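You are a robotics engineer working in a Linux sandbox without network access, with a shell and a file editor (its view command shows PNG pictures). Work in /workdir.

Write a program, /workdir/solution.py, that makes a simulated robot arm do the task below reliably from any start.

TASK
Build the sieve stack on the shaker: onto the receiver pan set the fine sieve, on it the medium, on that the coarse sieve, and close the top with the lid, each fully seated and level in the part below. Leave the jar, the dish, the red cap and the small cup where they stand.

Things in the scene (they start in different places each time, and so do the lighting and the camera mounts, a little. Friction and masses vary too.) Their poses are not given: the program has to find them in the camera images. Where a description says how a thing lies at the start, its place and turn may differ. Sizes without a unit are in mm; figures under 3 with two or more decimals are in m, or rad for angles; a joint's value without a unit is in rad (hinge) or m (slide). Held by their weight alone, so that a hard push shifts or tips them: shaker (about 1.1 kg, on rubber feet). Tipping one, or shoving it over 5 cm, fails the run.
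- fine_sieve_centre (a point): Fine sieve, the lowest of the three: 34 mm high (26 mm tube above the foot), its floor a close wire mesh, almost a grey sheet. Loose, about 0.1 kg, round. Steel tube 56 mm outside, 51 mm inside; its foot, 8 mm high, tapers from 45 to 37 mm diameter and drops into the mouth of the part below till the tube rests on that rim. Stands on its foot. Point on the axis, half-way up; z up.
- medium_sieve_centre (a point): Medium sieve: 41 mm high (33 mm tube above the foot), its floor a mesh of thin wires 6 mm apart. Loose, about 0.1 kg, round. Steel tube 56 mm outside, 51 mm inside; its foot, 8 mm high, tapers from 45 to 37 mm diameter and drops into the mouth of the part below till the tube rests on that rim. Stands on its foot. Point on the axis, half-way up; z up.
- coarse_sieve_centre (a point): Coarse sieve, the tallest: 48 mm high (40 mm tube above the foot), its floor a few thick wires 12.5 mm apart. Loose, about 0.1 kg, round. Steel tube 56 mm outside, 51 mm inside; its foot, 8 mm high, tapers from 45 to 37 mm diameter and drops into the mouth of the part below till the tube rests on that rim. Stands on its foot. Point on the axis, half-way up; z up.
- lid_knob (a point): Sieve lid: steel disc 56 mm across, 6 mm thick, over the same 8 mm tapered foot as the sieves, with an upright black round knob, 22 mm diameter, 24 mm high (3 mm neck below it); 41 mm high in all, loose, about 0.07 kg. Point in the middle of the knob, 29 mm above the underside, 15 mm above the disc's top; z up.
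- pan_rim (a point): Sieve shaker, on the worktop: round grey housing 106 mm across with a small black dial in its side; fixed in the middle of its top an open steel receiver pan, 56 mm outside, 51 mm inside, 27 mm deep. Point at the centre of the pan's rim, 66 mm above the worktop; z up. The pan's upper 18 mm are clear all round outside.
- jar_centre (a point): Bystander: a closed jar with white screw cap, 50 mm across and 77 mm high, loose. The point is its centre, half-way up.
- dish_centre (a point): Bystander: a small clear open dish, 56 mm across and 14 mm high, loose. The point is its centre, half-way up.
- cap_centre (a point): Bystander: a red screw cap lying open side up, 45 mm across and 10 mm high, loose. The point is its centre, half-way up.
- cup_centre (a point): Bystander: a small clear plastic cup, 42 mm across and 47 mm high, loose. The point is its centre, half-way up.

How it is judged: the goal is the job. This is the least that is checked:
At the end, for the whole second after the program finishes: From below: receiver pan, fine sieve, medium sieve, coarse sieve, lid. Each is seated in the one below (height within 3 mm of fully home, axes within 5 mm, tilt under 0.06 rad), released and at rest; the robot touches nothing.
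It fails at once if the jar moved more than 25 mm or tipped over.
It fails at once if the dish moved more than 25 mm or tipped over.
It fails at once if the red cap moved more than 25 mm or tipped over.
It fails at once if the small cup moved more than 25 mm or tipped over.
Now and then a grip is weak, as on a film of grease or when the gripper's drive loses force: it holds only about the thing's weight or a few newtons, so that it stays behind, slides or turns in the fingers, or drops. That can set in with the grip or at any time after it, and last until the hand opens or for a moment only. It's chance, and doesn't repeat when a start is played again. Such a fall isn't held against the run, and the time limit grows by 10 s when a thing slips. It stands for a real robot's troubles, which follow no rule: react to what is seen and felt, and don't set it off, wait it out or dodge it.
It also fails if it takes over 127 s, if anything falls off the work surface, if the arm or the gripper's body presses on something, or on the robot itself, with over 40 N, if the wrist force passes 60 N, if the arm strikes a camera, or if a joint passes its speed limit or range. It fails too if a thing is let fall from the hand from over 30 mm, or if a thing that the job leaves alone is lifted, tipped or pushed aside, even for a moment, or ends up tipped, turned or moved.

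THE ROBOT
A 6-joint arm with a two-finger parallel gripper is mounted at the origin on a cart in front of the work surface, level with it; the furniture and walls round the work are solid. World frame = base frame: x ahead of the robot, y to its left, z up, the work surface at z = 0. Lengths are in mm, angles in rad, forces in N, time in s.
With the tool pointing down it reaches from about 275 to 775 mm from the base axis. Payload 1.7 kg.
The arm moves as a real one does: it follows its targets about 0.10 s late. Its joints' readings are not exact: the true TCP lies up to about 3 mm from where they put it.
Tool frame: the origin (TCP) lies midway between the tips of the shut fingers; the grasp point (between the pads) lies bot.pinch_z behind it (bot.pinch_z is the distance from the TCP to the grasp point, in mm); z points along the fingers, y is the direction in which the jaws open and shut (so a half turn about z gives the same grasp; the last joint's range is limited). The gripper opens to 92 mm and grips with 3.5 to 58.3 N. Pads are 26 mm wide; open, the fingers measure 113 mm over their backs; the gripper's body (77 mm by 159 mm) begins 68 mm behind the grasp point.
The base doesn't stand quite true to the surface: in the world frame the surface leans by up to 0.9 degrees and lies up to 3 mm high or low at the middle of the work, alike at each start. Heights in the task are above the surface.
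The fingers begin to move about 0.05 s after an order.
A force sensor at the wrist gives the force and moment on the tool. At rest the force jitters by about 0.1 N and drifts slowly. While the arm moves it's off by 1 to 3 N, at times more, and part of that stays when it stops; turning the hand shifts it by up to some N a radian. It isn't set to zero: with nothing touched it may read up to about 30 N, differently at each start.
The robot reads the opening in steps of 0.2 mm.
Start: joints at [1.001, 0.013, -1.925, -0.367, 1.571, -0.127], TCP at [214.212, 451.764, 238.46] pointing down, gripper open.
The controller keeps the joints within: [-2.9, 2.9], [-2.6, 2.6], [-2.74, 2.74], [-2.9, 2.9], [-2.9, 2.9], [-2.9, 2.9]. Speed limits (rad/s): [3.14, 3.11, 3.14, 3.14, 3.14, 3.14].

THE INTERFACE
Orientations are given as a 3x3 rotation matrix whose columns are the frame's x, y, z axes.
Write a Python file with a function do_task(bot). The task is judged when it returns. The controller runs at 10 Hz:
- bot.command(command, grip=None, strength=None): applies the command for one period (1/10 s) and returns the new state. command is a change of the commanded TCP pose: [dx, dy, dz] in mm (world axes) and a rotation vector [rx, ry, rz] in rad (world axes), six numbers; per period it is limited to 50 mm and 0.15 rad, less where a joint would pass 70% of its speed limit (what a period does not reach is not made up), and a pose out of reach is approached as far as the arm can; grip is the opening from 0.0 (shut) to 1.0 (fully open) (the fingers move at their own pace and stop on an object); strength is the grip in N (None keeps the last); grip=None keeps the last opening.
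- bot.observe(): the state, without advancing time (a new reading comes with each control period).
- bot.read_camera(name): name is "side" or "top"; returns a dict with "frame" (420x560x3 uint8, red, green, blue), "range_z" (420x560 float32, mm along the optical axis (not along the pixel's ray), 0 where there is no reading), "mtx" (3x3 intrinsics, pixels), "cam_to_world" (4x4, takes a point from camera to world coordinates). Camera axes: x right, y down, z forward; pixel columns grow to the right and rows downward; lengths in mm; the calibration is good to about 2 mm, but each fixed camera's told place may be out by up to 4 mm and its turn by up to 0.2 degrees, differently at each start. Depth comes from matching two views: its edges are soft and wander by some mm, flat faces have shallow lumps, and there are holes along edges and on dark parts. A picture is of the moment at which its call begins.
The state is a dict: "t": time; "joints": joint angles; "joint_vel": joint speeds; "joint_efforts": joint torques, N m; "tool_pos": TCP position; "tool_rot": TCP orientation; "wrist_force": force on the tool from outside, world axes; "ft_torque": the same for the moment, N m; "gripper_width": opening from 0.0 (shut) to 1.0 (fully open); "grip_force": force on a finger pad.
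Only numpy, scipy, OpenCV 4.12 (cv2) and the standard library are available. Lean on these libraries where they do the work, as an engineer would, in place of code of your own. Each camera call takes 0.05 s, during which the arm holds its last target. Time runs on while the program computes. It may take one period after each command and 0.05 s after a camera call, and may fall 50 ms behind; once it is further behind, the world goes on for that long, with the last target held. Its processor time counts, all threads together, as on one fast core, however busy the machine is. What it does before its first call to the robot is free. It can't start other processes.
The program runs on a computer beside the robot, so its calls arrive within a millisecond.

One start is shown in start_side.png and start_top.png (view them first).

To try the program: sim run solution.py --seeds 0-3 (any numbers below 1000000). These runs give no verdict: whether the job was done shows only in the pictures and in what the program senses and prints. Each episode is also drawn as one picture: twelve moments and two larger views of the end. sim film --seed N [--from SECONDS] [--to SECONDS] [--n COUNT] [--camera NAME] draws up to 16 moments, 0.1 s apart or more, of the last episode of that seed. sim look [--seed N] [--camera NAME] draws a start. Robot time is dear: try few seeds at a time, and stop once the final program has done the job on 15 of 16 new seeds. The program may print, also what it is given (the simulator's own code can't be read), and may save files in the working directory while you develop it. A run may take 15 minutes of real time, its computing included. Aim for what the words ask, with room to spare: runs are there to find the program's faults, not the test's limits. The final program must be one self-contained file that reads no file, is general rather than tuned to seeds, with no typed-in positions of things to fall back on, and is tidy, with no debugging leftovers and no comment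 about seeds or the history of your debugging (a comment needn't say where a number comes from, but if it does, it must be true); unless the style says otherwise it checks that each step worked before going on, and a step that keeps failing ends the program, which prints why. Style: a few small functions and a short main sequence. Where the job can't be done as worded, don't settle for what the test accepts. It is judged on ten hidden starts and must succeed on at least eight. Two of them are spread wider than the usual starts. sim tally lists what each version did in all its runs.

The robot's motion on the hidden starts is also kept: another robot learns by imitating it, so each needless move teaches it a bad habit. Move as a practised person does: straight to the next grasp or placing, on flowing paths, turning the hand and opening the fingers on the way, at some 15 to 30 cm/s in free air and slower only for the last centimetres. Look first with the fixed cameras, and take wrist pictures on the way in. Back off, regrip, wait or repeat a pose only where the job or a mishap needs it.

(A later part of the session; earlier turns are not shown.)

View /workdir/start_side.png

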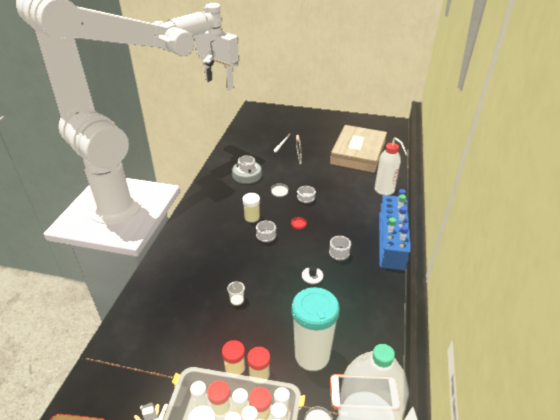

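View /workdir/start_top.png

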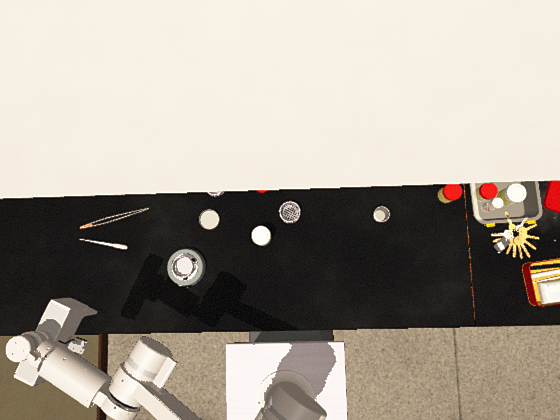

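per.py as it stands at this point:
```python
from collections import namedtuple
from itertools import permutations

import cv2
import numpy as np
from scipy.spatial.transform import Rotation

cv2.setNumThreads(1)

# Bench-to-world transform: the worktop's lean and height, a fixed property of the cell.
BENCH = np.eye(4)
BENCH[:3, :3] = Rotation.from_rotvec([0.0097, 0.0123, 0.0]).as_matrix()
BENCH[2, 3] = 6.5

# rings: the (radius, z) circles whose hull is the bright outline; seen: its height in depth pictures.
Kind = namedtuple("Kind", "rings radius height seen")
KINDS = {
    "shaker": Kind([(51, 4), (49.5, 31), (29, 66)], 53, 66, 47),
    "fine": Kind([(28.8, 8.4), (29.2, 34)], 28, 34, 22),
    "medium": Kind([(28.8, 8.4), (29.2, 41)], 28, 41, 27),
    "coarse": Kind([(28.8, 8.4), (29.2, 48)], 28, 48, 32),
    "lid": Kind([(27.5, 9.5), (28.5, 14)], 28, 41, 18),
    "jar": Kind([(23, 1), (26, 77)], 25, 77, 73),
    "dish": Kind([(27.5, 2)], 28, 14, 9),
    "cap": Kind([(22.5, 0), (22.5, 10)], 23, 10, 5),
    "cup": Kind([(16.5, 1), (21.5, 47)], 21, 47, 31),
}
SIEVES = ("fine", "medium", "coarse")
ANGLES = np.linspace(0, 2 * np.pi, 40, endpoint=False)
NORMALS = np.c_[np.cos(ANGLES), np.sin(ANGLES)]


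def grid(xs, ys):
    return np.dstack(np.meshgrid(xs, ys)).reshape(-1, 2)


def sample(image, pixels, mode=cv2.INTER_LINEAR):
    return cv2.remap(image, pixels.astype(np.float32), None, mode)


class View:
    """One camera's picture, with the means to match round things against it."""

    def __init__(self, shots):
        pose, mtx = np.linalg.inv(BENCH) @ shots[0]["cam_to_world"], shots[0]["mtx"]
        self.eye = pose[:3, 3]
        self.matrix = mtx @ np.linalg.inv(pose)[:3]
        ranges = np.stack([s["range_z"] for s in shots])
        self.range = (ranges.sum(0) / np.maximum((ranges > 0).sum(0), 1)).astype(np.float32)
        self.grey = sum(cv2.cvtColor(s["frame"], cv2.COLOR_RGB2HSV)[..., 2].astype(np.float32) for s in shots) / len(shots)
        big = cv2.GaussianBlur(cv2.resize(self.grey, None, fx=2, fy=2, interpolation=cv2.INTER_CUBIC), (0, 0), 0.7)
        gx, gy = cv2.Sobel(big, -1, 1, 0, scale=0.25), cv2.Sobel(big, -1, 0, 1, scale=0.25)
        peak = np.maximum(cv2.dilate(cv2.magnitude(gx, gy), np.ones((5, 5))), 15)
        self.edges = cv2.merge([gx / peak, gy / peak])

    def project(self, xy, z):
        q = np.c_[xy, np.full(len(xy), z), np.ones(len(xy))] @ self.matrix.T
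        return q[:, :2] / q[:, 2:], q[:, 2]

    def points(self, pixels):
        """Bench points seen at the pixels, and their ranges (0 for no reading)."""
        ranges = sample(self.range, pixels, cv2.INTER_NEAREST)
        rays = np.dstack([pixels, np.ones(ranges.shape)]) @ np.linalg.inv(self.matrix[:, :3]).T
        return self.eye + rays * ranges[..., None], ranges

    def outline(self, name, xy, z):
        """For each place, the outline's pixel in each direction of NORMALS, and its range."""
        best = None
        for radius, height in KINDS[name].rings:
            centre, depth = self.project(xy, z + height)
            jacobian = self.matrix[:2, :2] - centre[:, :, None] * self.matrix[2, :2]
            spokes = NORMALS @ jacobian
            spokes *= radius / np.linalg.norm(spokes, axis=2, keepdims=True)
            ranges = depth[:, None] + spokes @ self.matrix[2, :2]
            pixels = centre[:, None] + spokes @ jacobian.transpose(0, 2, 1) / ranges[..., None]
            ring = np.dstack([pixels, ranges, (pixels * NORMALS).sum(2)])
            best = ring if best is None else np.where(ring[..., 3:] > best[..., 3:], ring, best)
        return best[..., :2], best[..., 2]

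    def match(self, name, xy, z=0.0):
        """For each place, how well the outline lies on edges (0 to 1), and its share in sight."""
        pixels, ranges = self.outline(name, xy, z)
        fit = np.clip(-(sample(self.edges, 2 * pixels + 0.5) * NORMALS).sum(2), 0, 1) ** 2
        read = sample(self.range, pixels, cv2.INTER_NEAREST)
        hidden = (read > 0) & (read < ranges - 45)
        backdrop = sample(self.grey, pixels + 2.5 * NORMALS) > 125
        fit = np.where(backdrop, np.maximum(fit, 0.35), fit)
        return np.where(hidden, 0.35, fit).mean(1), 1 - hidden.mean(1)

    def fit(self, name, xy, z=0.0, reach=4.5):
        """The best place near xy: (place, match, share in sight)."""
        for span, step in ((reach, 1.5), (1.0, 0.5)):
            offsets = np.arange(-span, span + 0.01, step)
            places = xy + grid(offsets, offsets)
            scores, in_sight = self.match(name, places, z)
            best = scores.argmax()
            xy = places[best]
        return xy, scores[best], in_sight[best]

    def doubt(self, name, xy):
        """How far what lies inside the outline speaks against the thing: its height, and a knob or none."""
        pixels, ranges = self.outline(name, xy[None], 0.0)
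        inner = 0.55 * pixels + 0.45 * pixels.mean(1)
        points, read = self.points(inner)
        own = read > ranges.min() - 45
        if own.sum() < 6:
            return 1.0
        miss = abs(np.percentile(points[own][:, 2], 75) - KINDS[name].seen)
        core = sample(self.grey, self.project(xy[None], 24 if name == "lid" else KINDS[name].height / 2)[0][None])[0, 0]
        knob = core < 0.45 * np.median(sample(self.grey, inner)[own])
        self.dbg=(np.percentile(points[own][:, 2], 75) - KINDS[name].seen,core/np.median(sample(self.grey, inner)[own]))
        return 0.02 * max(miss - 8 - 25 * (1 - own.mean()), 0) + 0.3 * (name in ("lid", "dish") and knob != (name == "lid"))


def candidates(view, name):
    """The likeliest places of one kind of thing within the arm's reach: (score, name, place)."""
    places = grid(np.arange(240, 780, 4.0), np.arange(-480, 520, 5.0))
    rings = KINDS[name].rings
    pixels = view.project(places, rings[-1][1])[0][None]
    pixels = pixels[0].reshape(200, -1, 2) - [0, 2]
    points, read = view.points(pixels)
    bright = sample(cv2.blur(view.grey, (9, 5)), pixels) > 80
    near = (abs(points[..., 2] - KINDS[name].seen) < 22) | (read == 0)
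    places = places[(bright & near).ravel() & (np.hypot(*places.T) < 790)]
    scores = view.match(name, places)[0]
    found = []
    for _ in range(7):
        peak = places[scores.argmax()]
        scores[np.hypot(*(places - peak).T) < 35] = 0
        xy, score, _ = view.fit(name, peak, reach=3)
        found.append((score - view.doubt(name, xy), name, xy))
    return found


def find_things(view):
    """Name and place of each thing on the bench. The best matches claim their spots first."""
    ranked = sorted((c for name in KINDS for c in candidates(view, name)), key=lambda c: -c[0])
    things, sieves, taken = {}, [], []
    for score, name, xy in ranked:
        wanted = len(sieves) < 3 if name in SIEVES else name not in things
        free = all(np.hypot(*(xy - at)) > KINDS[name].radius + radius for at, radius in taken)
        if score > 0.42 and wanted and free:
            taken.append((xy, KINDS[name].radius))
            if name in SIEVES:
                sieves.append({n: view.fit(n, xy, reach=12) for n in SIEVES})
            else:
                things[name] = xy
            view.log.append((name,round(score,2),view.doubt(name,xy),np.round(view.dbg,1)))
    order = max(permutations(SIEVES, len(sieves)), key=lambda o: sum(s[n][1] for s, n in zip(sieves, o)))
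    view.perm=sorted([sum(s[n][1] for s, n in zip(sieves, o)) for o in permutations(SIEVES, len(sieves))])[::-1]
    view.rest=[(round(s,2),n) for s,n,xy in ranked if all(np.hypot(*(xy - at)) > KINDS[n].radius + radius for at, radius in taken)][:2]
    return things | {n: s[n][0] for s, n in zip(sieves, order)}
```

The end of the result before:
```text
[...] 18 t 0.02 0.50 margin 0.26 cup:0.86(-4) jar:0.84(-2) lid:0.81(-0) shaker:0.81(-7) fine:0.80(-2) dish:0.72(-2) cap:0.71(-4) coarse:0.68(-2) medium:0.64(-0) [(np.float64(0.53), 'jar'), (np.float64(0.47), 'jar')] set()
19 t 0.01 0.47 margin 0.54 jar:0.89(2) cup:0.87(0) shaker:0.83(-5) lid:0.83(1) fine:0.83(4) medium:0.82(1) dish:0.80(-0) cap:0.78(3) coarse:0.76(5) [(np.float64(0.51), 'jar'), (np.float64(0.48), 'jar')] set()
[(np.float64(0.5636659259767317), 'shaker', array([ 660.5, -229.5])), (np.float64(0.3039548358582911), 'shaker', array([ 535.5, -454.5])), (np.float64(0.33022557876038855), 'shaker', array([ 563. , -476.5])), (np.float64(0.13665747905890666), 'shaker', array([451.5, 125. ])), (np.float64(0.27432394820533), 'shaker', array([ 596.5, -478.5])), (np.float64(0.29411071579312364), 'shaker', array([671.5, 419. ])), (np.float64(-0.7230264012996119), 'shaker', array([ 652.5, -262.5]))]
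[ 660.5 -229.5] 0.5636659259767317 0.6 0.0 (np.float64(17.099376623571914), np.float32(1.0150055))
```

```bash
cd /workdir; cat > mot.py <<'E'


def clutter(view):
    """Tall things round the work as posts (x, y, radius, top), from the depth picture."""
    steps = cv2.morphologyEx(view.range, cv2.MORPH_GRADIENT, np.ones((3, 3)))
    points, read = view.points(grid(np.arange(560), np.arange(420)).reshape(420, 560, 2))
    points = points[(read > 0) & (steps < 22) & (points[..., 2] > 95) & (points[..., 0] > 340) & (points[..., 0] < 900)]
    cells, which, count = np.unique(np.round(points[:, :2] / 20) @ [1, 1j], return_inverse=True, return_counts=True)
    tops = np.zeros(len(cells))
    np.maximum.at(tops, which, points[:, 2])
    return np.c_[20 * cells.real, 20 * cells.imag, np.full(len(cells), 12), tops][count > 8]


def camera_offset(top, things):
    """Half the way from the side camera's places to the top camera's: their errors are independent."""
    fits = [(top.fit(name, xy, reach=15), xy) for name, xy in things.items() if name != "cap"]
    shifts = [seen - xy for (seen, score, in_sight), xy in fits if score > 0.5 and in_sight > 0.8]
    return np.median(shifts, axis=0) / 2 if shifts else np.zeros(2)


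PERIOD = 0.1
SPEED, ACCEL, TURN_RATE = 290.0, 750.0, 1.1
UP = np.array([0.0, 0.0, 1.0])
FULL_OPENING = 92.0
Grasp = namedtuple("Grasp", "height width opening")
GRASPS = {"fine": Grasp(15, 56, 80), "medium": Grasp(20, 56, 80), "coarse": Grasp(26, 56, 80), "lid": Grasp(21, 22, 50)}
FOOT = 8.0
STRENGTH = 20.0


def hand_rotation(yaw):
    c, s = np.cos(yaw), np.sin(yaw)
    return BENCH[:3, :3] @ np.array([[c, s, 0], [s, -c, 0], [0, 0, -1]])


class Arm:
    """The robot in bench coordinates, its hand square to the bench."""

    def __init__(self, bot):
        self.bot = bot
        self.read(bot.observe())
        self.target, self.rotation = self.position, self.state["tool_rot"]
        self.yaw = np.arctan2(self.rotation[1, 0], self.rotation[0, 0])

    def read(self, state):
        self.state = state
        self.position = (state["tool_pos"] - BENCH[:3, 3]) @ BENCH[:3, :3]
        self.force = state["wrist_force"] @ BENCH[:3, :3]
        self.width = state["gripper_width"] * FULL_OPENING

    def step(self, target=None, yaw=None, opening=None):
        target = self.target if target is None else target
        self.yaw = self.yaw if yaw is None else yaw
        rotation = hand_rotation(self.yaw)
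        move = np.r_[BENCH[:3, :3] @ (target - self.target), Rotation.from_matrix(rotation @ self.rotation.T).as_rotvec()]
        self.target, self.rotation = target, rotation
        self.read(self.bot.command(move, None if opening is None else opening / FULL_OPENING, STRENGTH))


def clearance(positions, yaws, posts, opening, hang=0.0):
    """The least gap between the hand, at any of the poses, and the posts."""
    d = posts[:, :2] - positions[:, None, :2]
    c, s = np.cos(yaws)[:, None], np.sin(yaws)[:, None]
    across, along = abs(c * d[..., 0] + s * d[..., 1]), abs(s * d[..., 0] - c * d[..., 1])
    boxes = [(13, opening / 2 + 11, 0), (52, 80, 79)] + [(28, 28, -hang)] * (hang > 0)
    return min(np.maximum(np.hypot(np.maximum(across - a, 0), np.maximum(along - b, 0)) - posts[:, 2],
                          positions[:, 2:] + bottom - posts[:, 3]).min() for a, b, bottom in boxes)


def choose_yaw(arm, spots, posts, opening, eye):
    view = spots[0][:2] - eye[:2]
    ideal = np.arctan2(view[1], view[0])
    bearings = np.array([np.arctan2(p[1], p[0]) - 0.13 for p in spots])
    yaws = [y for y in arm.yaw + np.arange(-3.1, 3.11, 0.1) if abs(bearings - y).max() < 2.7]
    return max(yaws, key=lambda y: min(clearance(np.array(spots), np.full(len(spots), y), posts, opening), 22)
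               - 2 * abs(y - arm.yaw) - 6 * np.sin(y - ideal) ** 2)


def arch(start, goal, yaws, rise, drop, posts, opening, hang):
    t = np.linspace(0, 1, 80)[:, None]
    a, b = start + rise * UP, goal + drop * UP
    bend = np.clip(0.2 * np.linalg.norm(b - a), 10, 60)
    turn = yaws[0] + (yaws[1] - yaws[0]) * (3 * t**2 - 2 * t**3)[:, 0]
    for level in np.arange(0, 420, 15.0):
        c = np.r_[a[:2], max(a[2] + bend, level)] if rise else np.r_[a[:2], max(a[2], level)]
        d = np.r_[b[:2], max(b[2] + bend, level)]
        curve = (1 - t)**3 * a + 3 * t * (1 - t)**2 * c + 3 * t**2 * (1 - t) * d + t**3 * b
        gaps = [clearance(curve[i], turn[i], posts, opening, hang) for i in ([0, -1], slice(None, None, 2))]
        if gaps[1] >= min(gaps[0] - 2, 22):
            break
    positions = np.r_[np.linspace(start, a, 20, endpoint=False), curve, np.linspace(b, goal, 21)[1:]]
    return np.c_[positions, np.r_[[yaws[0]] * 20, turn, [yaws[1]] * 20]]


def pace(path, end_speed=0.0):
    """The path's poses, one per control period."""
    path = path[np.r_[True, np.linalg.norm(np.diff(path[:, :3], axis=0), axis=1) > 1e-3]]
    lengths = np.linalg.norm(np.diff(path[:, :3], axis=0), axis=1)
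    s = np.r_[0, np.cumsum(lengths)]
    slope = np.gradient(path, s, axis=0)
    curvature = np.linalg.norm(np.gradient(slope[:, :3], s, axis=0), axis=1)
    v = np.minimum(SPEED, np.sqrt(1.6 * ACCEL / (curvature + 1e-9)))
    v = np.minimum(v, TURN_RATE / (abs(slope[:, 3]) + 1e-9))
    v = np.minimum(v, max(end_speed, 25) + 5 * (s[-1] - s))
    v[0] = 10
    v = np.sqrt((v**2 + 2 * ACCEL * abs(s - s[:, None])).min(1))
    times = np.r_[0, np.cumsum(2 * lengths / (v[1:] + v[:-1]))]
    ticks = np.linspace(0, times[-1], int(np.ceil(times[-1] / PERIOD)) + 1)[1:]
    return np.column_stack([np.interp(ticks, times, column) for column in path.T])


def do_task(bot):
    arm = Arm(bot)
    side = View([bot.read_camera("side") for _ in range(2)]); side.log=[]
    things = find_things(side)
    offset = camera_offset(View([bot.read_camera("top")]), things)
    things = {n: xy + offset for n, xy in things.items()}
    print(things, offset)
    tall = clutter(side)
    pan, level = things["shaker"], 66.0
    rise = 0
    for name in GRASPS:
        g = GRASPS[name]
        spot = np.r_[things.pop(name), g.height]
        seat = np.r_[pan, level - FOOT + g.height]
        others = np.r_[tall, [[*xy, KINDS[n].radius, KINDS[n].height if n != "shaker" else 48] for n, xy in things.items()]]
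        posts = np.r_[others, [[*pan, 28, level]]]
        yaw = choose_yaw(arm, [spot], posts, g.opening, side.eye)
        bot.mark(f"go {name} {spot} yaw {yaw:.2f}")
        drop = KINDS[name].height - g.height + 8
        for p in pace(arch(arm.target, spot, (arm.yaw, yaw), rise, drop, posts, g.opening, 0)):
            arm.step(p[:3], p[3], g.opening)
        bot.mark("close")
        for _ in range(12):
            arm.step(opening=0)
            if arm.state["grip_force"] > 0.7 * STRENGTH: break
        bot.mark(f"carry {seat}")
        for p in pace(arch(arm.target, seat + 14 * UP, (yaw, yaw), 15, 18, posts, g.width, g.height), 30):
            arm.step(p[:3], p[3])
        bot.mark("seat")
        zero = arm.force
        while arm.target[2] > seat[2] - 5 and (arm.force - zero)[2] < 4:
            arm.step(arm.target - 2 * UP)
        bot.mark("hold")
        for _ in range(3): arm.step()
        bot.mark("open")
        for _ in range(8):
            arm.step(opening=g.opening)
            if arm.width > g.opening - 8: break
        level += KINDS[name].height - FOOT
        rise = KINDS[name].height - g.height + 6
    for k in range(8): arm.step(arm.target + 10 * UP)
E
cat > wrap.py <<'E'


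_do_task = do_task
def do_task(bot):
    import pickle, time, os, traceback
    np.set_printoptions(precision=1, suppress=True, linewidth=200)
    class B:
        pinch_z = bot.pinch_z
        def __init__(s): s.log=[]; s.shots=[]
        def observe(s): return bot.observe()
        def read_camera(s,n):
            r=bot.read_camera(n); s.shots.append((bot.observe()['t'],n,r)); s.log.append('cam '+n); return r
        def mark(s,m): s.log.append(m)
        def command(s,c,grip=None,strength=None):
            st=bot.command(c,grip,strength); s.log.append((np.array(c),grip,st)); return st
    b=B()
    try: _do_task(b)
    except Exception: traceback.print_exc(); print(traceback.format_exc())
    finally:
        tag='%05d'%(abs(b.shots[0][2]['cam_to_world'][:3,3].sum()*1000)%100000)
        print('log',tag,'t',bot.observe()['t'])
        b.read_camera('side');b.read_camera('top')
        pickle.dump((b.log,b.shots),open(f'logs/{tag}.pkl','wb'))
E
mkdir -p logs; sed -i 's/np.arange(-480, 520, 5.0)/np.arange(-420, 480, 4.5)/' per.py; cat per.py mot.py wrap.py > dev.py; time sim run dev.py --seeds 0-1
cat > show.py <<'E'
import pickle,sys,numpy as np
from per import BENCH
np.set_printoptions(precision=1, suppress=True, linewidth=200,formatter={'float':lambda x:'%6.1f'%x})
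log,shots=pickle.load(open(f'logs/{sys.argv[1]}.pkl','rb'))
t0,t1=map(float,sys.argv[2:4]);t=0;f0=None
for e in log:
    if isinstance(e,str):
        if t0<=t<=t1:print('--',e)
        continue
    c,g,s=e;t=s['t']
    if f0 is None:f0=s['wrist_force'];m0=s['ft_torque'];cmd=s['tool_pos'].copy()
    else:cmd=cmd+c[:3]
    if t0<=t<=t1:print('%5.2f'%t,'d',c[:3],'p',(s['tool_pos']-BENCH[:3,3])@BENCH[:3,:3],'lag',cmd-s['tool_pos'],'F',s['wrist_force']-f0,'M',(s['ft_torque']-m0)*1000,'w %.1f g %.1f'%(s['gripper_width']*92,s['grip_force']))
E
```

```text
seed 0: ran (27.44 s, 0.79 s of it while the program computed)
  peaks (forces smoothed over 0.04 s; joint_speed as a share of its limit): {'wrist_N': 39.36, 'joint_speed': 0.41}
  printed:
    {'shaker': array([646. , 265.5]), 'jar': array([462.5, 296.5]), 'cup': array([ 491., -173.]), 'lid': array([673.5,  59.5]), 'cap': array([498.5,  18.5]), 'dish': array([563. , 165.5]), 'fine': array([ 556., -224.]), 'medium': array([404.5, 160.5]), 'coarse': array([ 678.5, -164. ])} [ 2.5 -1. ]
    log 87173 t 26.0417
seed 1: ran (24.63 s, 0.68 s of it while the program computed)
  peaks (forces smoothed over 0.04 s; joint_speed as a share of its limit): {'wrist_N': 38.46, 'joint_speed': 0.3}
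  printed:
    {'jar': array([654.5,  25.2]), 'cup': array([ 476. , -234.2]), 'cap': array([668. , -60.2]), 'lid': array([659.5, 267.8]), 'shaker': array([524. , 245.2]), 'dish': array([429. , 133.8]), 'coarse': array([543. ,  74.8]), 'medium': array([ 532. , -173.2]), 'fine': array([520.5, -43.8])} [-2.5  3.2]
    log 32768 t 23.2333
seed 0 drawn, picture: /workdir/pics/film_22_0.png
seed 1 drawn, picture: /workdir/pics/film_22_1.png
2 run

real	1m23.726s
user	0m0.039s
sys	0m0.004s
```

View /workdir/pics/film_22_0.png

```bash
cd /workdir; python3 show.py 87173 0 14.5
```

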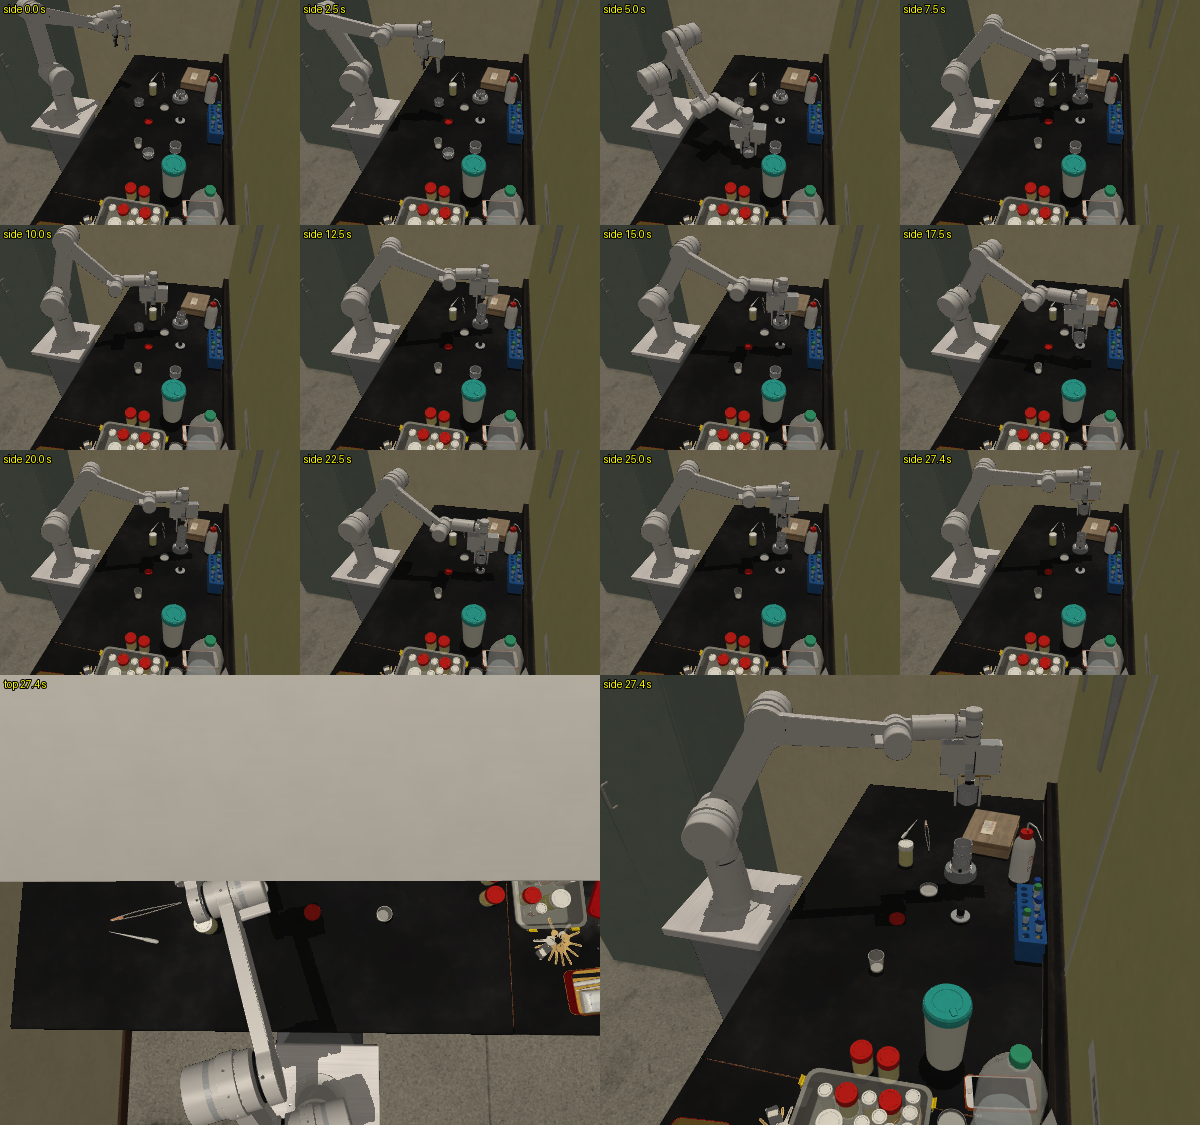

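```text
-- cam side
-- cam side
-- cam top
-- go fine [ 556. -224.   15.] yaw 1.63
 1.04 d [   0.8   -1.5    4.2] p [ 210.9  454.2  230.1] lag [   0.0    0.0    0.0] F [   0.0    0.0    0.0] M [   0.0    0.0    0.0] w 86.5 g 0.0
 1.14 d [   4.4   -8.6    6.6] p [ 211.8  451.5  232.8] lag [   3.5   -5.9    3.9] F [  -0.0    0.5   -0.8] M [  21.3  -10.8   -8.4] w 80.9 g 0.0
 1.24 d [   8.2  -16.1    5.7] p [ 217.5  443.4  241.6] lag [   5.9  -13.8    1.0] F [  -0.7    0.9   -0.2] M [  26.8   -7.4   -1.8] w 80.1 g 0.0
 1.34 d [  11.6  -22.8    4.6] p [ 226.5  427.8  249.6] lag [   8.4  -20.9   -2.2] F [  -0.7    0.8   -1.2] M [   9.6    1.0   -5.2] w 80.1 g 0.0
 1.44 d [  12.8  -25.2    3.1] p [ 237.9  405.3  254.4] lag [   9.8  -23.5   -3.5] F [   0.0   -1.3   -0.3] M [  -2.1  -21.1   -9.6] w 80.1 g 0.0
 1.54 d [  12.9  -25.3    1.9] p [ 250.5  380.2  258.1] lag [  10.0  -23.7   -4.9] F [  -0.4    0.8   -0.1] M [ -22.7  -25.9  -16.4] w 80.1 g 0.0
 1.64 d [  12.9  -25.3    1.0] p [ 263.5  354.8  260.6] lag [   9.9  -23.6   -6.0] F [   0.5   -0.2    1.8] M [ -21.0  -29.2   -8.4] w 80.1 g 0.0
 1.74 d [  12.9  -25.3    0.3] p [ 276.4  329.4  262.0] lag [   9.8  -23.5   -6.7] F [   0.2    0.0    0.2] M [ -24.4  -40.3   -4.7] w 80.1 g 0.0
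 1.84 d [  12.9  -25.3   -0.3] p [ 289.4  304.0  262.7] lag [   9.8  -23.5   -7.4] F [   0.4   -0.4   -0.3] M [ -21.4  -29.4  -18.3] w 80.1 g 0.0
 1.94 d [  12.9  -25.3   -0.9] p [ 302.3  278.7  262.9] lag [   9.8  -23.5   -7.9] F [   1.4   -0.5   -0.4] M [ -17.5  -34.8   -5.5] w 80.1 g 0.0
 2.04 d [  12.9  -25.3   -1.4] p [ 315.2  253.4  262.4] lag [   9.7  -23.5   -8.5] F [   1.1   -0.1   -0.3] M [ -10.4  -29.1   -5.4] w 80.1 g 0.0
 2.14 d [  12.9  -25.3   -1.9] p [ 328.1  228.1  261.5] lag [   9.7  -23.5   -9.0] F [  -1.0    0.6    0.3] M [  -7.9  -35.0   -2.9] w 80.1 g 0.0
 2.24 d [  12.8  -25.3   -2.4] p [ 340.7  202.7  259.7] lag [  10.0  -23.3   -9.2] F [   0.4   -1.1    0.3] M [  -8.0  -31.1   -0.7] w 80.1 g 0.0
 2.34 d [  12.8  -25.2   -2.9] p [ 352.8  177.2  257.6] lag [  10.6  -23.2   -9.5] F [   0.5    0.6   -0.4] M [  -6.3  -34.8   -9.1] w 80.1 g 0.0
 2.44 d [  12.8  -25.2   -3.4] p [ 365.9  152.0  257.1] lag [  10.4  -23.2  -12.0] F [  -0.2    0.7   -1.0] M [  -2.6  -31.6   -3.5] w 80.1 g 0.0
 2.54 d [  12.7  -25.1   -3.9] p [ 378.7  126.8  254.3] lag [  10.4  -23.1  -12.7] F [  -1.8   -0.6    0.4] M [  11.3  -46.0   -1.9] w 80.1 g 0.0
 2.64 d [  12.7  -25.0   -4.5] p [ 390.5  101.6  249.1] lag [  11.3  -22.9  -11.5] F [  -0.2   -0.4   -0.5] M [   2.2  -36.0   -4.0] w 80.1 g 0.0
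 2.74 d [  12.7  -25.0   -5.0] p [ 403.0   76.5  244.4] lag [  11.6  -22.9  -11.5] F [   0.5    1.0   -1.8] M [  21.6  -40.9   -8.9] w 80.1 g 0.0
 2.84 d [  12.6  -24.8   -5.7] p [ 415.9   51.6  240.0] lag [  11.3  -22.8  -12.5] F [  -0.2   -0.6    0.2] M [  15.8  -40.1   -8.0] w 80.1 g 0.0
 2.94 d [  12.5  -24.7   -6.4] p [ 428.7   26.7  234.9] lag [  11.1  -22.7  -13.3] F [   0.8    0.4   -0.4] M [  15.0  -37.5  -12.5] w 80.1 g 0.0
 3.04 d [  12.4  -24.5   -7.2] p [ 441.3    2.0  228.9] lag [  11.0  -22.6  -14.1] F [  -0.4   -0.5    1.1] M [  21.9  -35.5   -9.2] w 80.1 g 0.0
 3.14 d [  12.3  -24.3   -8.1] p [ 453.9  -22.6  222.2] lag [  10.8  -22.4  -15.1] F [  -0.1   -0.2    0.2] M [  24.5  -40.2   -8.4] w 80.1 g 0.0
 3.24 d [  12.2  -24.0   -9.1] p [ 466.4  -47.0  214.6] lag [  10.5  -22.2  -16.2] F [   0.4   -0.9    0.4] M [  26.7  -37.3   -8.3] w 80.1 g 0.0
 3.34 d [  12.0  -23.7  -10.2] p [ 478.8  -71.1  206.0] lag [  10.3  -21.8  -17.4] F [   0.1   -1.5   -0.6] M [  35.0  -37.6   -5.6] w 80.1 g 0.0
 3.44 d [  11.7  -23.2  -11.6] p [ 491.0  -94.9  196.3] lag [   9.9  -21.3  -18.9] F [  -0.4   -0.5    1.0] M [  37.6  -37.4    5.7] w 80.1 g 0.0
 3.54 d [  11.3  -22.4  -13.3] p [ 502.9 -118.1  185.1] lag [   9.4  -20.5  -20.6] F [   0.5   -0.8   -1.7] M [  34.6  -52.5   -4.2] w 80.1 g 0.0
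 3.64 d [  10.8  -21.4  -15.3] p [ 514.5 -140.7  172.2] lag [   8.7  -19.5  -22.7] F [  -1.3   -0.6   -1.5] M [  39.0  -44.3   -8.4] w 80.1 g 0.0
 3.74 d [   9.9  -19.8  -17.8] p [ 525.6 -162.2  157.3] lag [   7.7  -17.9  -25.2] F [  -0.4   -1.2   -0.1] M [  40.7  -44.8   -5.8] w 80.1 g 0.0
 3.84 d [   8.7  -17.3  -20.8] p [ 536.0 -182.2  139.9] lag [   6.3  -15.5  -28.3] F [   0.8   -0.3    0.7] M [  30.0  -45.5   -6.5] w 80.1 g 0.0
 3.94 d [   6.7  -13.5  -24.1] p [ 545.0 -199.6  119.4] lag [   4.1  -11.7  -31.6] F [  -0.6    0.0   -1.0] M [  17.2  -52.8   -1.4] w 80.1 g 0.0
 4.04 d [   3.8   -7.9  -25.6] p [ 552.0 -213.1   95.7] lag [   1.3   -6.3  -33.3] F [  -0.1   -1.1    1.0] M [  14.7  -58.2   -2.2] w 80.1 g 0.0
 4.14 d [   0.9   -2.1  -20.5] p [ 555.6 -220.9   70.3] lag [  -1.1   -0.9  -28.3] F [   0.1   -2.7   -1.0] M [  14.8  -59.0   -2.7] w 80.1 g 0.0
 4.24 d [  -0.1   -0.0  -14.0] p [ 556.1 -223.2   48.5] lag [  -1.4    1.2  -20.5] F [  -0.1   -1.1   -0.3] M [  27.9  -40.1   -5.2] w 80.1 g 0.0
 4.34 d [  -0.1    0.1   -8.5] p [ 556.4 -223.5   34.6] lag [  -1.7    1.5  -15.0] F [  -0.6   -0.8   -1.0] M [  43.7  -37.2   -8.5] w 80.1 g 0.0
 4.44 d [  -0.1    0.1   -5.2] p [ 556.7 -223.8   26.3] lag [  -2.0    1.8  -12.0] F [  -0.2   -0.6   -0.3] M [  46.6  -52.0   -7.0] w 80.1 g 0.0
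 4.54 d [  -0.0    0.0   -3.2] p [ 556.6 -223.9   20.7] lag [  -1.8    1.8   -9.5] F [   0.0   -0.0   -0.4] M [  57.7  -42.8  -10.8] w 80.1 g 0.0
-- close
 4.64 d [   0.0    0.0    0.0] p [ 556.3 -223.8   17.0] lag [  -1.5    1.7   -5.9] F [   0.1   -0.4   -0.4] M [  51.1  -51.3   -5.1] w 74.2 g 0.0
 4.74 d [   0.0    0.0    0.0] p [ 556.2 -223.8   16.1] lag [  -1.3    1.7   -5.0] F [  -0.2   -0.3   -0.2] M [  84.1  -35.7   -2.5] w 56.1 g 20.0
-- carry [646.  265.5  73. ]
 4.84 d [   0.1   -0.0    4.6] p [ 556.2 -223.8   16.2] lag [  -1.3    1.6   -0.4] F [  -0.3   -0.4   -0.9] M [  45.2  -37.6   -9.9] w 56.1 g 20.0
 4.94 d [   0.2   -0.1   12.1] p [ 555.2 -223.3   18.4] lag [  -0.2    1.0    9.5] F [   0.1   -0.3   -1.6] M [  55.0  -40.2  -11.9] w 56.1 g 20.0
 5.04 d [   0.4    0.9   19.1] p [ 555.1 -223.2   30.7] lag [   0.2    2.0   16.3] F [  -0.4   -1.0   -2.2] M [  41.5  -69.6  -12.0] w 56.1 g 20.0
 5.14 d [   1.2    4.6   25.7] p [ 554.7 -222.9   50.4] lag [   1.6    6.5   22.3] F [  -2.3   -1.6   -3.8] M [   9.5  -49.5   -4.2] w 56.1 g 20.0
 5.24 d [   2.1    9.5   26.9] p [ 555.2 -219.4   75.8] lag [   2.9   12.8   23.8] F [   0.0   -2.5   -0.7] M [   2.2  -46.2   -8.0] w 56.1 g 20.0
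 5.34 d [   2.9   13.9   24.8] p [ 557.7 -210.3  103.5] lag [   3.0   17.9   20.8] F [  -0.2   -1.0   -0.5] M [   2.3  -41.7   -5.8] w 56.1 g 20.0
 5.44 d [   3.6   17.8   22.1] p [ 560.8 -196.3  129.0] lag [   3.1   22.0   17.3] F [  -0.7   -0.7   -0.2] M [  11.3  -41.9   -1.7] w 56.1 g 20.0
 5.54 d [   4.1   20.9   19.1] p [ 564.3 -178.3  151.0] lag [   3.5   25.0   14.3] F [  -0.4   -0.5    0.5] M [  22.4  -40.2   -1.7] w 56.1 g 20.0
 5.64 d [   4.5   23.1   16.3] p [ 568.3 -157.4  169.9] lag [   3.7   27.4   11.5] F [  -1.4   -0.9   -0.6] M [  31.8  -38.5  -12.2] w 56.1 g 20.0
 5.74 d [   4.7   24.8   13.5] p [ 572.7 -134.1  185.9] lag [   3.8   29.0    8.8] F [   0.3   -1.5    0.5] M [  32.5  -48.2   -3.7] w 56.1 g 20.0
 5.84 d [   4.9   25.9   11.0] p [ 577.5 -109.2  199.2] lag [   3.8   30.2    6.4] F [   0.3   -1.6   -1.3] M [  35.1  -43.9    3.7] w 56.1 g 20.0
 5.94 d [   5.0   26.8    8.8] p [ 582.4  -83.2  209.9] lag [   3.8   31.0    4.2] F [   0.8   -0.5    0.1] M [  34.6  -49.7   -3.4] w 56.1 g 20.0
 6.04 d [   5.1   27.4    6.6] p [ 587.5  -56.3  218.4] lag [   3.7   31.6    2.2] F [   0.7   -0.9   -0.1] M [  37.8  -38.7   -2.6] w 56.1 g 20.0
 6.14 d [   5.2   27.8    4.6] p [ 592.7  -29.0  225.8] lag [   3.7   32.1   -0.8] F [  -1.3   -0.3   -0.8] M [  47.4  -40.9   -0.9] w 56.1 g 20.0
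 6.24 d [   5.2   28.0    2.7] p [ 598.2   -1.2  232.9] lag [   3.2   32.4   -5.4] F [  -1.3   -0.9    0.1] M [  40.1  -40.3    0.2] w 56.1 g 20.0
 6.34 d [   5.2   28.1    0.8] p [ 603.6   26.8  235.9] lag [   3.0   32.5   -7.7] F [  -1.2   -1.1   -0.0] M [  50.9  -41.4    2.4] w 56.1 g 20.0
 6.44 d [   5.2   28.1   -1.1] p [ 608.8   54.9  236.2] lag [   2.9   32.5   -9.3] F [  -1.0   -0.5   -1.5] M [  56.3  -41.6   -2.2] w 56.1 g 20.0
 6.54 d [   5.1   28.0   -3.1] p [ 614.2   83.0  234.8] lag [   2.6   32.4  -11.2] F [  -1.4   -1.8   -0.6] M [  47.8  -39.3    4.7] w 56.1 g 20.0
 6.64 d [   5.0   27.7   -5.3] p [ 619.6  110.9  231.5] lag [   2.3   32.2  -13.5] F [   0.2   -1.0   -0.4] M [  55.7  -43.1   -8.0] w 56.1 g 20.0
 6.74 d [   4.9   27.1   -7.9] p [ 624.4  138.4  225.6] lag [   2.4   31.7  -15.6] F [  -0.2   -0.8   -0.0] M [  56.3  -38.4   -1.8] w 56.1 g 20.0
 6.84 d [   4.6   26.1  -10.7] p [ 629.1  165.2  217.0] lag [   2.5   30.9  -18.0] F [   0.5   -1.1    0.4] M [  47.7  -41.6   -5.9] w 56.1 g 20.0
 6.94 d [   4.3   24.4  -14.3] p [ 634.2  191.1  206.1] lag [   1.8   29.3  -21.5] F [  -0.2   -0.1    0.1] M [  59.8  -47.6    1.1] w 56.1 g 20.0
 7.04 d [   3.7   21.5  -18.5] p [ 639.0  215.2  191.7] lag [   0.9   26.6  -25.8] F [  -0.2   -0.9    0.2] M [  67.1  -43.0   -3.1] w 56.1 g 20.0
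 7.14 d [   2.7   16.3  -23.1] p [ 643.2  236.1  173.0] lag [  -0.4   21.7  -30.3] F [  -0.5    0.6    1.4] M [  86.9  -51.4  -12.1] w 56.1 g 20.0
 7.24 d [   1.2    8.1  -22.4] p [ 646.0  251.7  150.0] lag [  -1.8   14.0  -29.8] F [   0.0    0.9   -1.6] M [ 105.0  -50.9   -5.5] w 56.1 g 20.0
 7.34 d [   0.1    2.0  -16.3] p [ 647.6  259.7  127.9] lag [  -3.0    7.7  -24.1] F [   1.1   -0.4   -1.2] M [  97.6  -48.3   -2.4] w 56.1 g 20.0
 7.44 d [  -0.1    0.2  -10.5] p [ 648.4  262.0  111.7] lag [  -3.7    5.5  -18.4] F [  -0.8    0.8   -1.7] M [  67.3  -53.3  -11.1] w 56.1 g 20.0
 7.54 d [  -0.1    0.1   -6.3] p [ 648.1  262.6  100.8] lag [  -3.4    4.9  -13.8] F [  -0.0    0.1   -1.3] M [  42.1  -34.4    0.0] w 56.1 g 20.0
 7.64 d [  -0.0    0.0   -3.8] p [ 647.6  263.5   93.9] lag [  -2.8    3.9  -10.7] F [  -0.4   -0.6   -1.2] M [  46.0  -39.3   -2.1] w 56.1 g 20.0
-- seat
 7.74 d [  -0.0    0.0   -2.0] p [ 647.1  264.5   89.5] lag [  -2.3    2.9   -8.3] F [  -0.4   -0.2   -0.9] M [  47.9  -45.1   -7.7] w 56.1 g 20.0
 7.84 d [  -0.0    0.0   -2.0] p [ 646.8  265.1   86.8] lag [  -2.0    2.2   -7.7] F [  -0.1   -0.4   -0.7] M [  46.0  -43.4    2.3] w 56.1 g 20.0
 7.94 d [  -0.0    0.0   -2.0] p [ 646.7  265.5   84.6] lag [  -1.9    1.9   -7.5] F [  -0.4   -0.2   -0.5] M [  43.2  -58.2    7.3] w 56.1 g 20.0
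 8.04 d [  -0.0    0.0   -2.0] p [ 646.5  265.6   82.2] lag [  -1.6    1.7   -7.0] F [  -0.4   -0.3   -0.9] M [  41.8  -45.2   -3.5] w 56.1 g 20.0
 8.14 d [  -0.0    0.0   -2.0] p [ 646.3  265.7   79.7] lag [  -1.5    1.7   -6.6] F [  -0.6   -0.6   -0.7] M [  44.6  -56.1   -4.0] w 56.1 g 20.0
 8.24 d [  -0.0    0.0   -2.0] p [ 646.2  265.7   77.5] lag [  -1.4    1.7   -6.4] F [  -0.3   -0.4   -0.5] M [  48.6  -38.3   -5.9] w 56.1 g 20.0
 8.34 d [  -0.0    0.0   -2.0] p [ 646.2  265.7   75.5] lag [  -1.3    1.7   -6.3] F [  -0.5   -0.7   -0.2] M [  51.0  -41.1   -6.2] w 56.1 g 20.0
 8.44 d [  -0.0    0.0   -2.0] p [ 646.8  265.9   74.4] lag [  -2.0    1.5   -7.3] F [  -1.5   -1.0    5.5] M [ -30.3  202.3   -0.7] w 56.1 g 20.0
-- hold
 8.54 d [   0.0    0.0    0.0] p [ 647.5  266.2   74.3] lag [  -2.7    1.2   -7.2] F [  -1.8   -1.1    9.6] M [ -61.3  377.5    0.2] w 56.1 g 20.0
 8.64 d [   0.0    0.0    0.0] p [ 647.6  266.2   74.3] lag [  -2.8    1.2   -7.2] F [  -2.4   -1.3    9.5] M [-106.3  451.3    1.4] w 56.1 g 20.0
 8.74 d [   0.0    0.0    0.0] p [ 647.6  266.2   74.3] lag [  -2.8    1.2   -7.2] F [  -2.4   -1.4    9.6] M [-101.0  460.3   -4.1] w 56.1 g 20.0
-- open
 8.84 d [   0.0    0.0    0.0] p [ 647.3  266.1   73.7] lag [  -2.5    1.3   -6.6] F [  -0.2   -0.3    0.6] M [  56.5  -54.3   -8.1] w 61.9 g 0.0
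 8.94 d [   0.0    0.0    0.0] p [ 646.6  265.9   71.9] lag [  -1.7    1.5   -4.7] F [  -0.5   -0.7   -0.1] M [  45.8  -31.7   -6.8] w 77.2 g 0.0
-- go medium [404.5 160.5  20. ] yaw 1.73
 9.04 d [   0.1   -0.0    4.7] p [ 646.1  265.7   71.1] lag [  -1.1    1.6    0.7] F [  -0.4   -0.7    0.4] M [  42.9  -54.8    0.7] w 79.6 g 0.0
 9.14 d [   0.1   -0.1   12.2] p [ 643.6  264.9   71.3] lag [   1.5    2.3   12.8] F [  -0.0   -0.5   -0.8] M [  55.7  -50.4    2.3] w 80.1 g 0.0
 9.24 d [  -1.3   -0.8   14.7] p [ 643.0  264.9   82.8] lag [   0.6    1.6   16.0] F [  -0.2   -0.3   -1.5] M [  48.6  -63.8   -7.6] w 80.1 g 0.0
 9.34 d [ -11.3   -5.1   10.3] p [ 643.2  265.2  102.5] lag [ -11.1   -3.6    6.5] F [   1.1    0.0    0.5] M [  73.2 -126.7   -2.0] w 80.1 g 0.0
 9.44 d [ -21.1   -9.3    5.7] p [ 632.7  262.2  115.6] lag [ -21.9   -9.7   -1.0] F [   0.6    0.3    1.9] M [  77.6 -126.1   -1.5] w 80.1 g 0.0
 9.54 d [ -26.3  -11.5    1.4] p [ 610.6  254.2  119.7] lag [ -26.2  -13.1   -3.9] F [   0.7   -0.1   -1.2] M [  60.5  -83.3   -6.5] w 80.1 g 0.0
 9.64 d [ -26.5  -11.5   -1.5] p [ 584.1  242.8  120.5] lag [ -26.1  -13.2   -6.4] F [   1.7   -1.9    0.8] M [  40.3  -56.7    1.4] w 80.1 g 0.0
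 9.74 d [ -26.3  -11.4   -3.5] p [ 557.4  231.0  119.0] lag [ -25.8  -12.8   -8.7] F [  -0.1   -0.7    0.1] M [  49.7  -48.4    0.7] w 80.1 g 0.0
 9.84 d [ -26.1  -11.3   -5.2] p [ 531.2  219.4  115.3] lag [ -25.7  -12.6  -10.4] F [  -0.4    0.0    0.8] M [  63.4  -45.9   -1.4] w 80.1 g 0.0
 9.94 d [ -25.8  -11.1   -6.9] p [ 505.3  208.0  109.8] lag [ -25.6  -12.3  -11.9] F [  -0.8    0.6   -0.9] M [  63.2  -48.7    0.7] w 80.1 g 0.0
10.04 d [ -25.3  -10.9   -8.8] p [ 479.8  196.7  102.6] lag [ -25.3  -12.0  -13.8] F [  -0.2    0.7   -0.5] M [  48.4  -48.6   -0.1] w 80.1 g 0.0
10.14 d [ -24.3  -10.4  -11.6] p [ 455.1  185.7   93.6] lag [ -24.7  -11.5  -16.5] F [   0.1    0.5   -1.2] M [  55.1  -40.3   -1.2] w 80.1 g 0.0
10.24 d [ -19.0   -8.0  -14.1] p [ 431.9  175.5   82.0] lag [ -20.4   -9.4  -19.3] F [  -2.5    0.7    0.8] M [  55.5   -8.5   -2.3] w 80.1 g 0.0
10.34 d [  -8.3   -3.4  -14.9] p [ 414.1  167.8   68.8] lag [ -10.8   -5.2  -21.1] F [  -1.5   -1.4   -1.0] M [  33.8   45.7   -3.0] w 80.1 g 0.0
10.44 d [  -0.4    0.1  -14.1] p [ 406.7  164.4   55.9] lag [  -3.5   -1.8  -22.4] F [  -1.4    0.3    0.2] M [  45.0   17.2    5.4] w 80.1 g 0.0
10.54 d [  -0.1    0.1   -8.8] p [ 405.6  163.8   42.0] lag [  -2.4   -1.3  -17.3] F [   0.6   -1.0    0.1] M [  50.6  -28.5    3.0] w 80.1 g 0.0
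10.64 d [  -0.1    0.1   -5.3] p [ 405.2  163.5   31.6] lag [  -1.9   -1.1  -12.2] F [  -0.0   -1.6   -0.5] M [  57.7  -48.8   -8.4] w 80.1 g 0.0
10.74 d [  -0.0    0.0   -3.3] p [ 405.4  163.4   26.1] lag [  -2.1   -1.0  -10.0] F [  -0.1   -0.9    0.1] M [  60.6  -28.5   -0.9] w 80.1 g 0.0
-- close
10.84 d [   0.0    0.0    0.0] p [ 405.3  162.5   22.6] lag [  -2.0   -0.2   -6.5] F [  -0.4   -0.8   -0.6] M [  57.9  -51.9   -3.9] w 74.2 g 0.0
10.94 d [   0.0    0.0    0.0] p [ 405.0  161.8   21.5] lag [  -1.6    0.6   -5.4] F [  -0.2   -1.0   -0.2] M [  13.6  -63.3   -2.9] w 54.5 g 20.0
-- carry [646.  265.5 104. ]
11.04 d [   0.1   -0.0    4.7] p [ 404.9  161.4   21.6] lag [  -1.5    1.0   -0.7] F [  -0.0   -0.5   -1.0] M [  73.5  -71.4   -2.7] w 54.5 g 20.0
11.14 d [   0.2   -0.1   12.1] p [ 403.0  160.6   23.9] lag [   0.6    1.7    9.0] F [  -1.3   -0.6   -2.0] M [  60.8  -35.2    4.8] w 54.5 g 20.0
11.24 d [   7.4    3.0   17.0] p [ 402.6  160.6   34.4] lag [   8.3    4.8   15.5] F [  -1.3   -0.1   -1.8] M [  41.1   16.6    0.0] w 54.5 g 20.0
11.34 d [  17.4    7.3   18.1] p [ 410.3  162.6   51.0] lag [  17.8   10.2   17.0] F [  -1.7   -1.1   -1.8] M [  15.0   41.7   -1.2] w 54.5 g 20.0
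11.44 d [  21.9    9.3   16.2] p [ 429.1  169.1   70.9] lag [  20.7   13.2   13.6] F [  -0.8   -2.1   -2.8] M [  39.6  -13.8    4.1] w 54.5 g 20.0
11.54 d [  23.2    9.9   14.0] p [ 452.2  178.5   89.6] lag [  20.5   13.9    9.0] F [  -0.5   -1.9   -2.5] M [  60.4  -36.9    1.2] w 54.5 g 20.0
11.64 d [  23.9   10.2   12.4] p [ 476.1  188.5  105.8] lag [  20.4   14.2    5.4] F [  -0.3   -1.5    1.3] M [  53.4  -45.0    1.0] w 54.5 g 20.0
11.74 d [  24.5   10.5   11.0] p [ 499.7  198.6  118.1] lag [  21.1   14.6    4.2] F [   0.3   -2.7   -0.7] M [  59.8  -31.6    1.6] w 54.5 g 20.0
11.84 d [  24.9   10.7    9.6] p [ 523.9  209.0  128.9] lag [  21.7   15.1    3.2] F [  -1.1   -1.4   -0.6] M [  62.7  -37.0    0.2] w 54.5 g 20.0
11.94 d [  25.4   10.9    8.0] p [ 548.8  219.6  138.7] lag [  22.1   15.5    1.6] F [   0.8   -1.1   -1.2] M [  54.6  -35.9    0.6] w 54.5 g 20.0
12.04 d [  25.9   11.2    5.8] p [ 574.3  230.5  147.1] lag [  22.4   15.8   -0.6] F [  -0.8   -0.9   -1.5] M [  61.9  -32.3    1.7] w 54.5 g 20.0
12.14 d [  24.1   10.4    1.9] p [ 600.0  241.5  153.2] lag [  20.6   15.4   -4.6] F [   0.5   -0.8   -1.3] M [  63.4  -53.7   -2.9] w 54.5 g 20.0
12.24 d [  17.0    7.4   -4.0] p [ 623.8  251.5  155.3] lag [  13.8   12.7  -10.6] F [   0.4    0.4   -0.8] M [  90.9  -95.6    6.2] w 54.5 g 20.0
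12.34 d [   6.9    3.1  -10.1] p [ 640.6  258.6  151.0] lag [   3.9    8.7  -16.2] F [   0.7    0.5   -0.1] M [ 104.0 -124.6    1.1] w 54.5 g 20.0
12.44 d [   0.1    0.2  -10.4] p [ 646.5  261.3  139.6] lag [  -1.8    6.1  -15.1] F [  -0.7    0.1   -0.5] M [  74.9 -102.0   -4.7] w 54.5 g 20.0
12.54 d [  -0.1    0.1   -6.3] p [ 646.8  262.5  129.2] lag [  -2.0    4.9  -11.1] F [  -0.2    0.2   -1.0] M [  68.2  -67.3    3.1] w 54.5 g 20.0
12.64 d [  -0.0    0.0   -3.9] p [ 646.2  263.7  123.2] lag [  -1.4    3.7   -9.0] F [  -0.8   -0.2   -1.0] M [  62.7  -33.5  -12.4] w 54.5 g 20.0
-- seat
12.74 d [  -0.0    0.0   -2.0] p [ 646.2  264.7  119.7] lag [  -1.4    2.7   -7.6] F [  -0.5   -0.6   -0.8] M [  75.9  -44.4   -5.5] w 54.5 g 20.0
12.84 d [  -0.0    0.0   -2.0] p [ 646.3  265.3  117.5] lag [  -1.5    2.1   -7.3] F [  -0.5   -0.4   -0.8] M [  69.6  -42.0   -1.9] w 54.5 g 20.0
12.94 d [  -0.0    0.0   -2.0] p [ 646.4  265.5  115.3] lag [  -1.5    1.8   -7.2] F [  -0.3   -0.7   -0.9] M [  63.8  -43.9   -7.9] w 54.5 g 20.0
13.04 d [  -0.0    0.0   -2.0] p [ 646.3  265.6  112.9] lag [  -1.4    1.8   -6.8] F [  -0.1   -0.7   -0.7] M [  57.1  -49.0   -4.7] w 54.5 g 20.0
13.14 d [  -0.0    0.0   -2.0] p [ 646.2  265.7  110.6] lag [  -1.3    1.7   -6.5] F [  -0.2   -0.8   -0.8] M [  85.1  -44.5   -3.7] w 54.5 g 20.0
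13.24 d [  -0.0    0.0   -2.0] p [ 646.1  265.7  108.5] lag [  -1.3    1.7   -6.3] F [  -0.4   -0.4   -1.1] M [  59.4  -45.0    1.5] w 54.5 g 20.0
13.34 d [  -0.0    0.0   -2.0] p [ 646.3  265.7  106.6] lag [  -1.4    1.6   -6.5] F [  -1.7   -1.0    5.3] M [ -26.6  269.6    0.9] w 54.5 g 20.0
-- hold
13.44 d [   0.0    0.0    0.0] p [ 647.1  266.0  106.6] lag [  -2.3    1.4   -6.4] F [  -1.9   -0.8    7.2] M [ -52.9  324.3    4.4] w 54.5 g 20.0
13.54 d [   0.0    0.0    0.0] p [ 647.2  266.0  106.6] lag [  -2.4    1.3   -6.5] F [  -1.7   -1.0    6.2] M [ -39.4  281.7    4.9] w 54.5 g 20.0
13.64 d [   0.0    0.0    0.0] p [ 647.2  266.0  106.6] lag [  -2.4    1.3   -6.5] F [  -1.6   -1.0    6.0] M [ -41.9  273.3    7.8] w 54.5 g 20.0
-- open
13.74 d [   0.0    0.0    0.0] p [ 647.0  266.0  106.1] lag [  -2.2    1.4   -5.9] F [  -0.4   -0.4    0.8] M [  60.5  -55.8   -2.3] w 60.3 g 0.0
13.84 d [   0.0    0.0    0.0] p [ 646.3  265.8  104.5] lag [  -1.5    1.6   -4.4] F [  -0.6   -0.6   -0.0] M [  58.4  -36.8    1.6] w 76.8 g 0.0
-- go coarse [ 678.5 -164.    26. ] yaw 1.73
13.94 d [   0.1   -0.0    4.5] p [ 646.1  265.7  104.2] lag [  -1.2    1.6    0.4] F [  -0.6   -0.4    0.3] M [  75.2  -57.5   -1.2] w 79.6 g 0.0
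14.04 d [   0.1   -0.1   11.4] p [ 643.7  264.9  103.7] lag [   1.4    2.3   12.2] F [  -0.6   -0.1   -1.3] M [  63.8  -36.6   -7.9] w 80.1 g 0.0
14.14 d [   0.2   -0.6   14.4] p [ 643.7  265.1  114.9] lag [   1.5    1.6   15.4] F [  -0.4    0.2   -1.1] M [  69.3  -54.9   -5.8] w 80.1 g 0.0
14.24 d [   0.8   -9.2    9.6] p [ 645.3  265.6  132.7] lag [   0.5   -7.9    7.2] F [  -0.6    0.2    0.1] M [ 126.2  -40.4    4.0] w 80.1 g 0.0
14.34 d [   1.5  -19.5    5.8] p [ 647.0  257.8  145.9] lag [   0.2  -19.6   -0.0] F [  -0.4    0.9    0.7] M [ 162.1  -45.7   -1.6] w 80.1 g 0.0
14.44 d [   2.0  -26.5    2.5] p [ 649.3  237.3  152.6] lag [  -0.2  -25.5   -4.0] F [  -0.2    0.7   -1.0] M [ 105.0  -64.1    3.8] w 80.1 g 0.0
```

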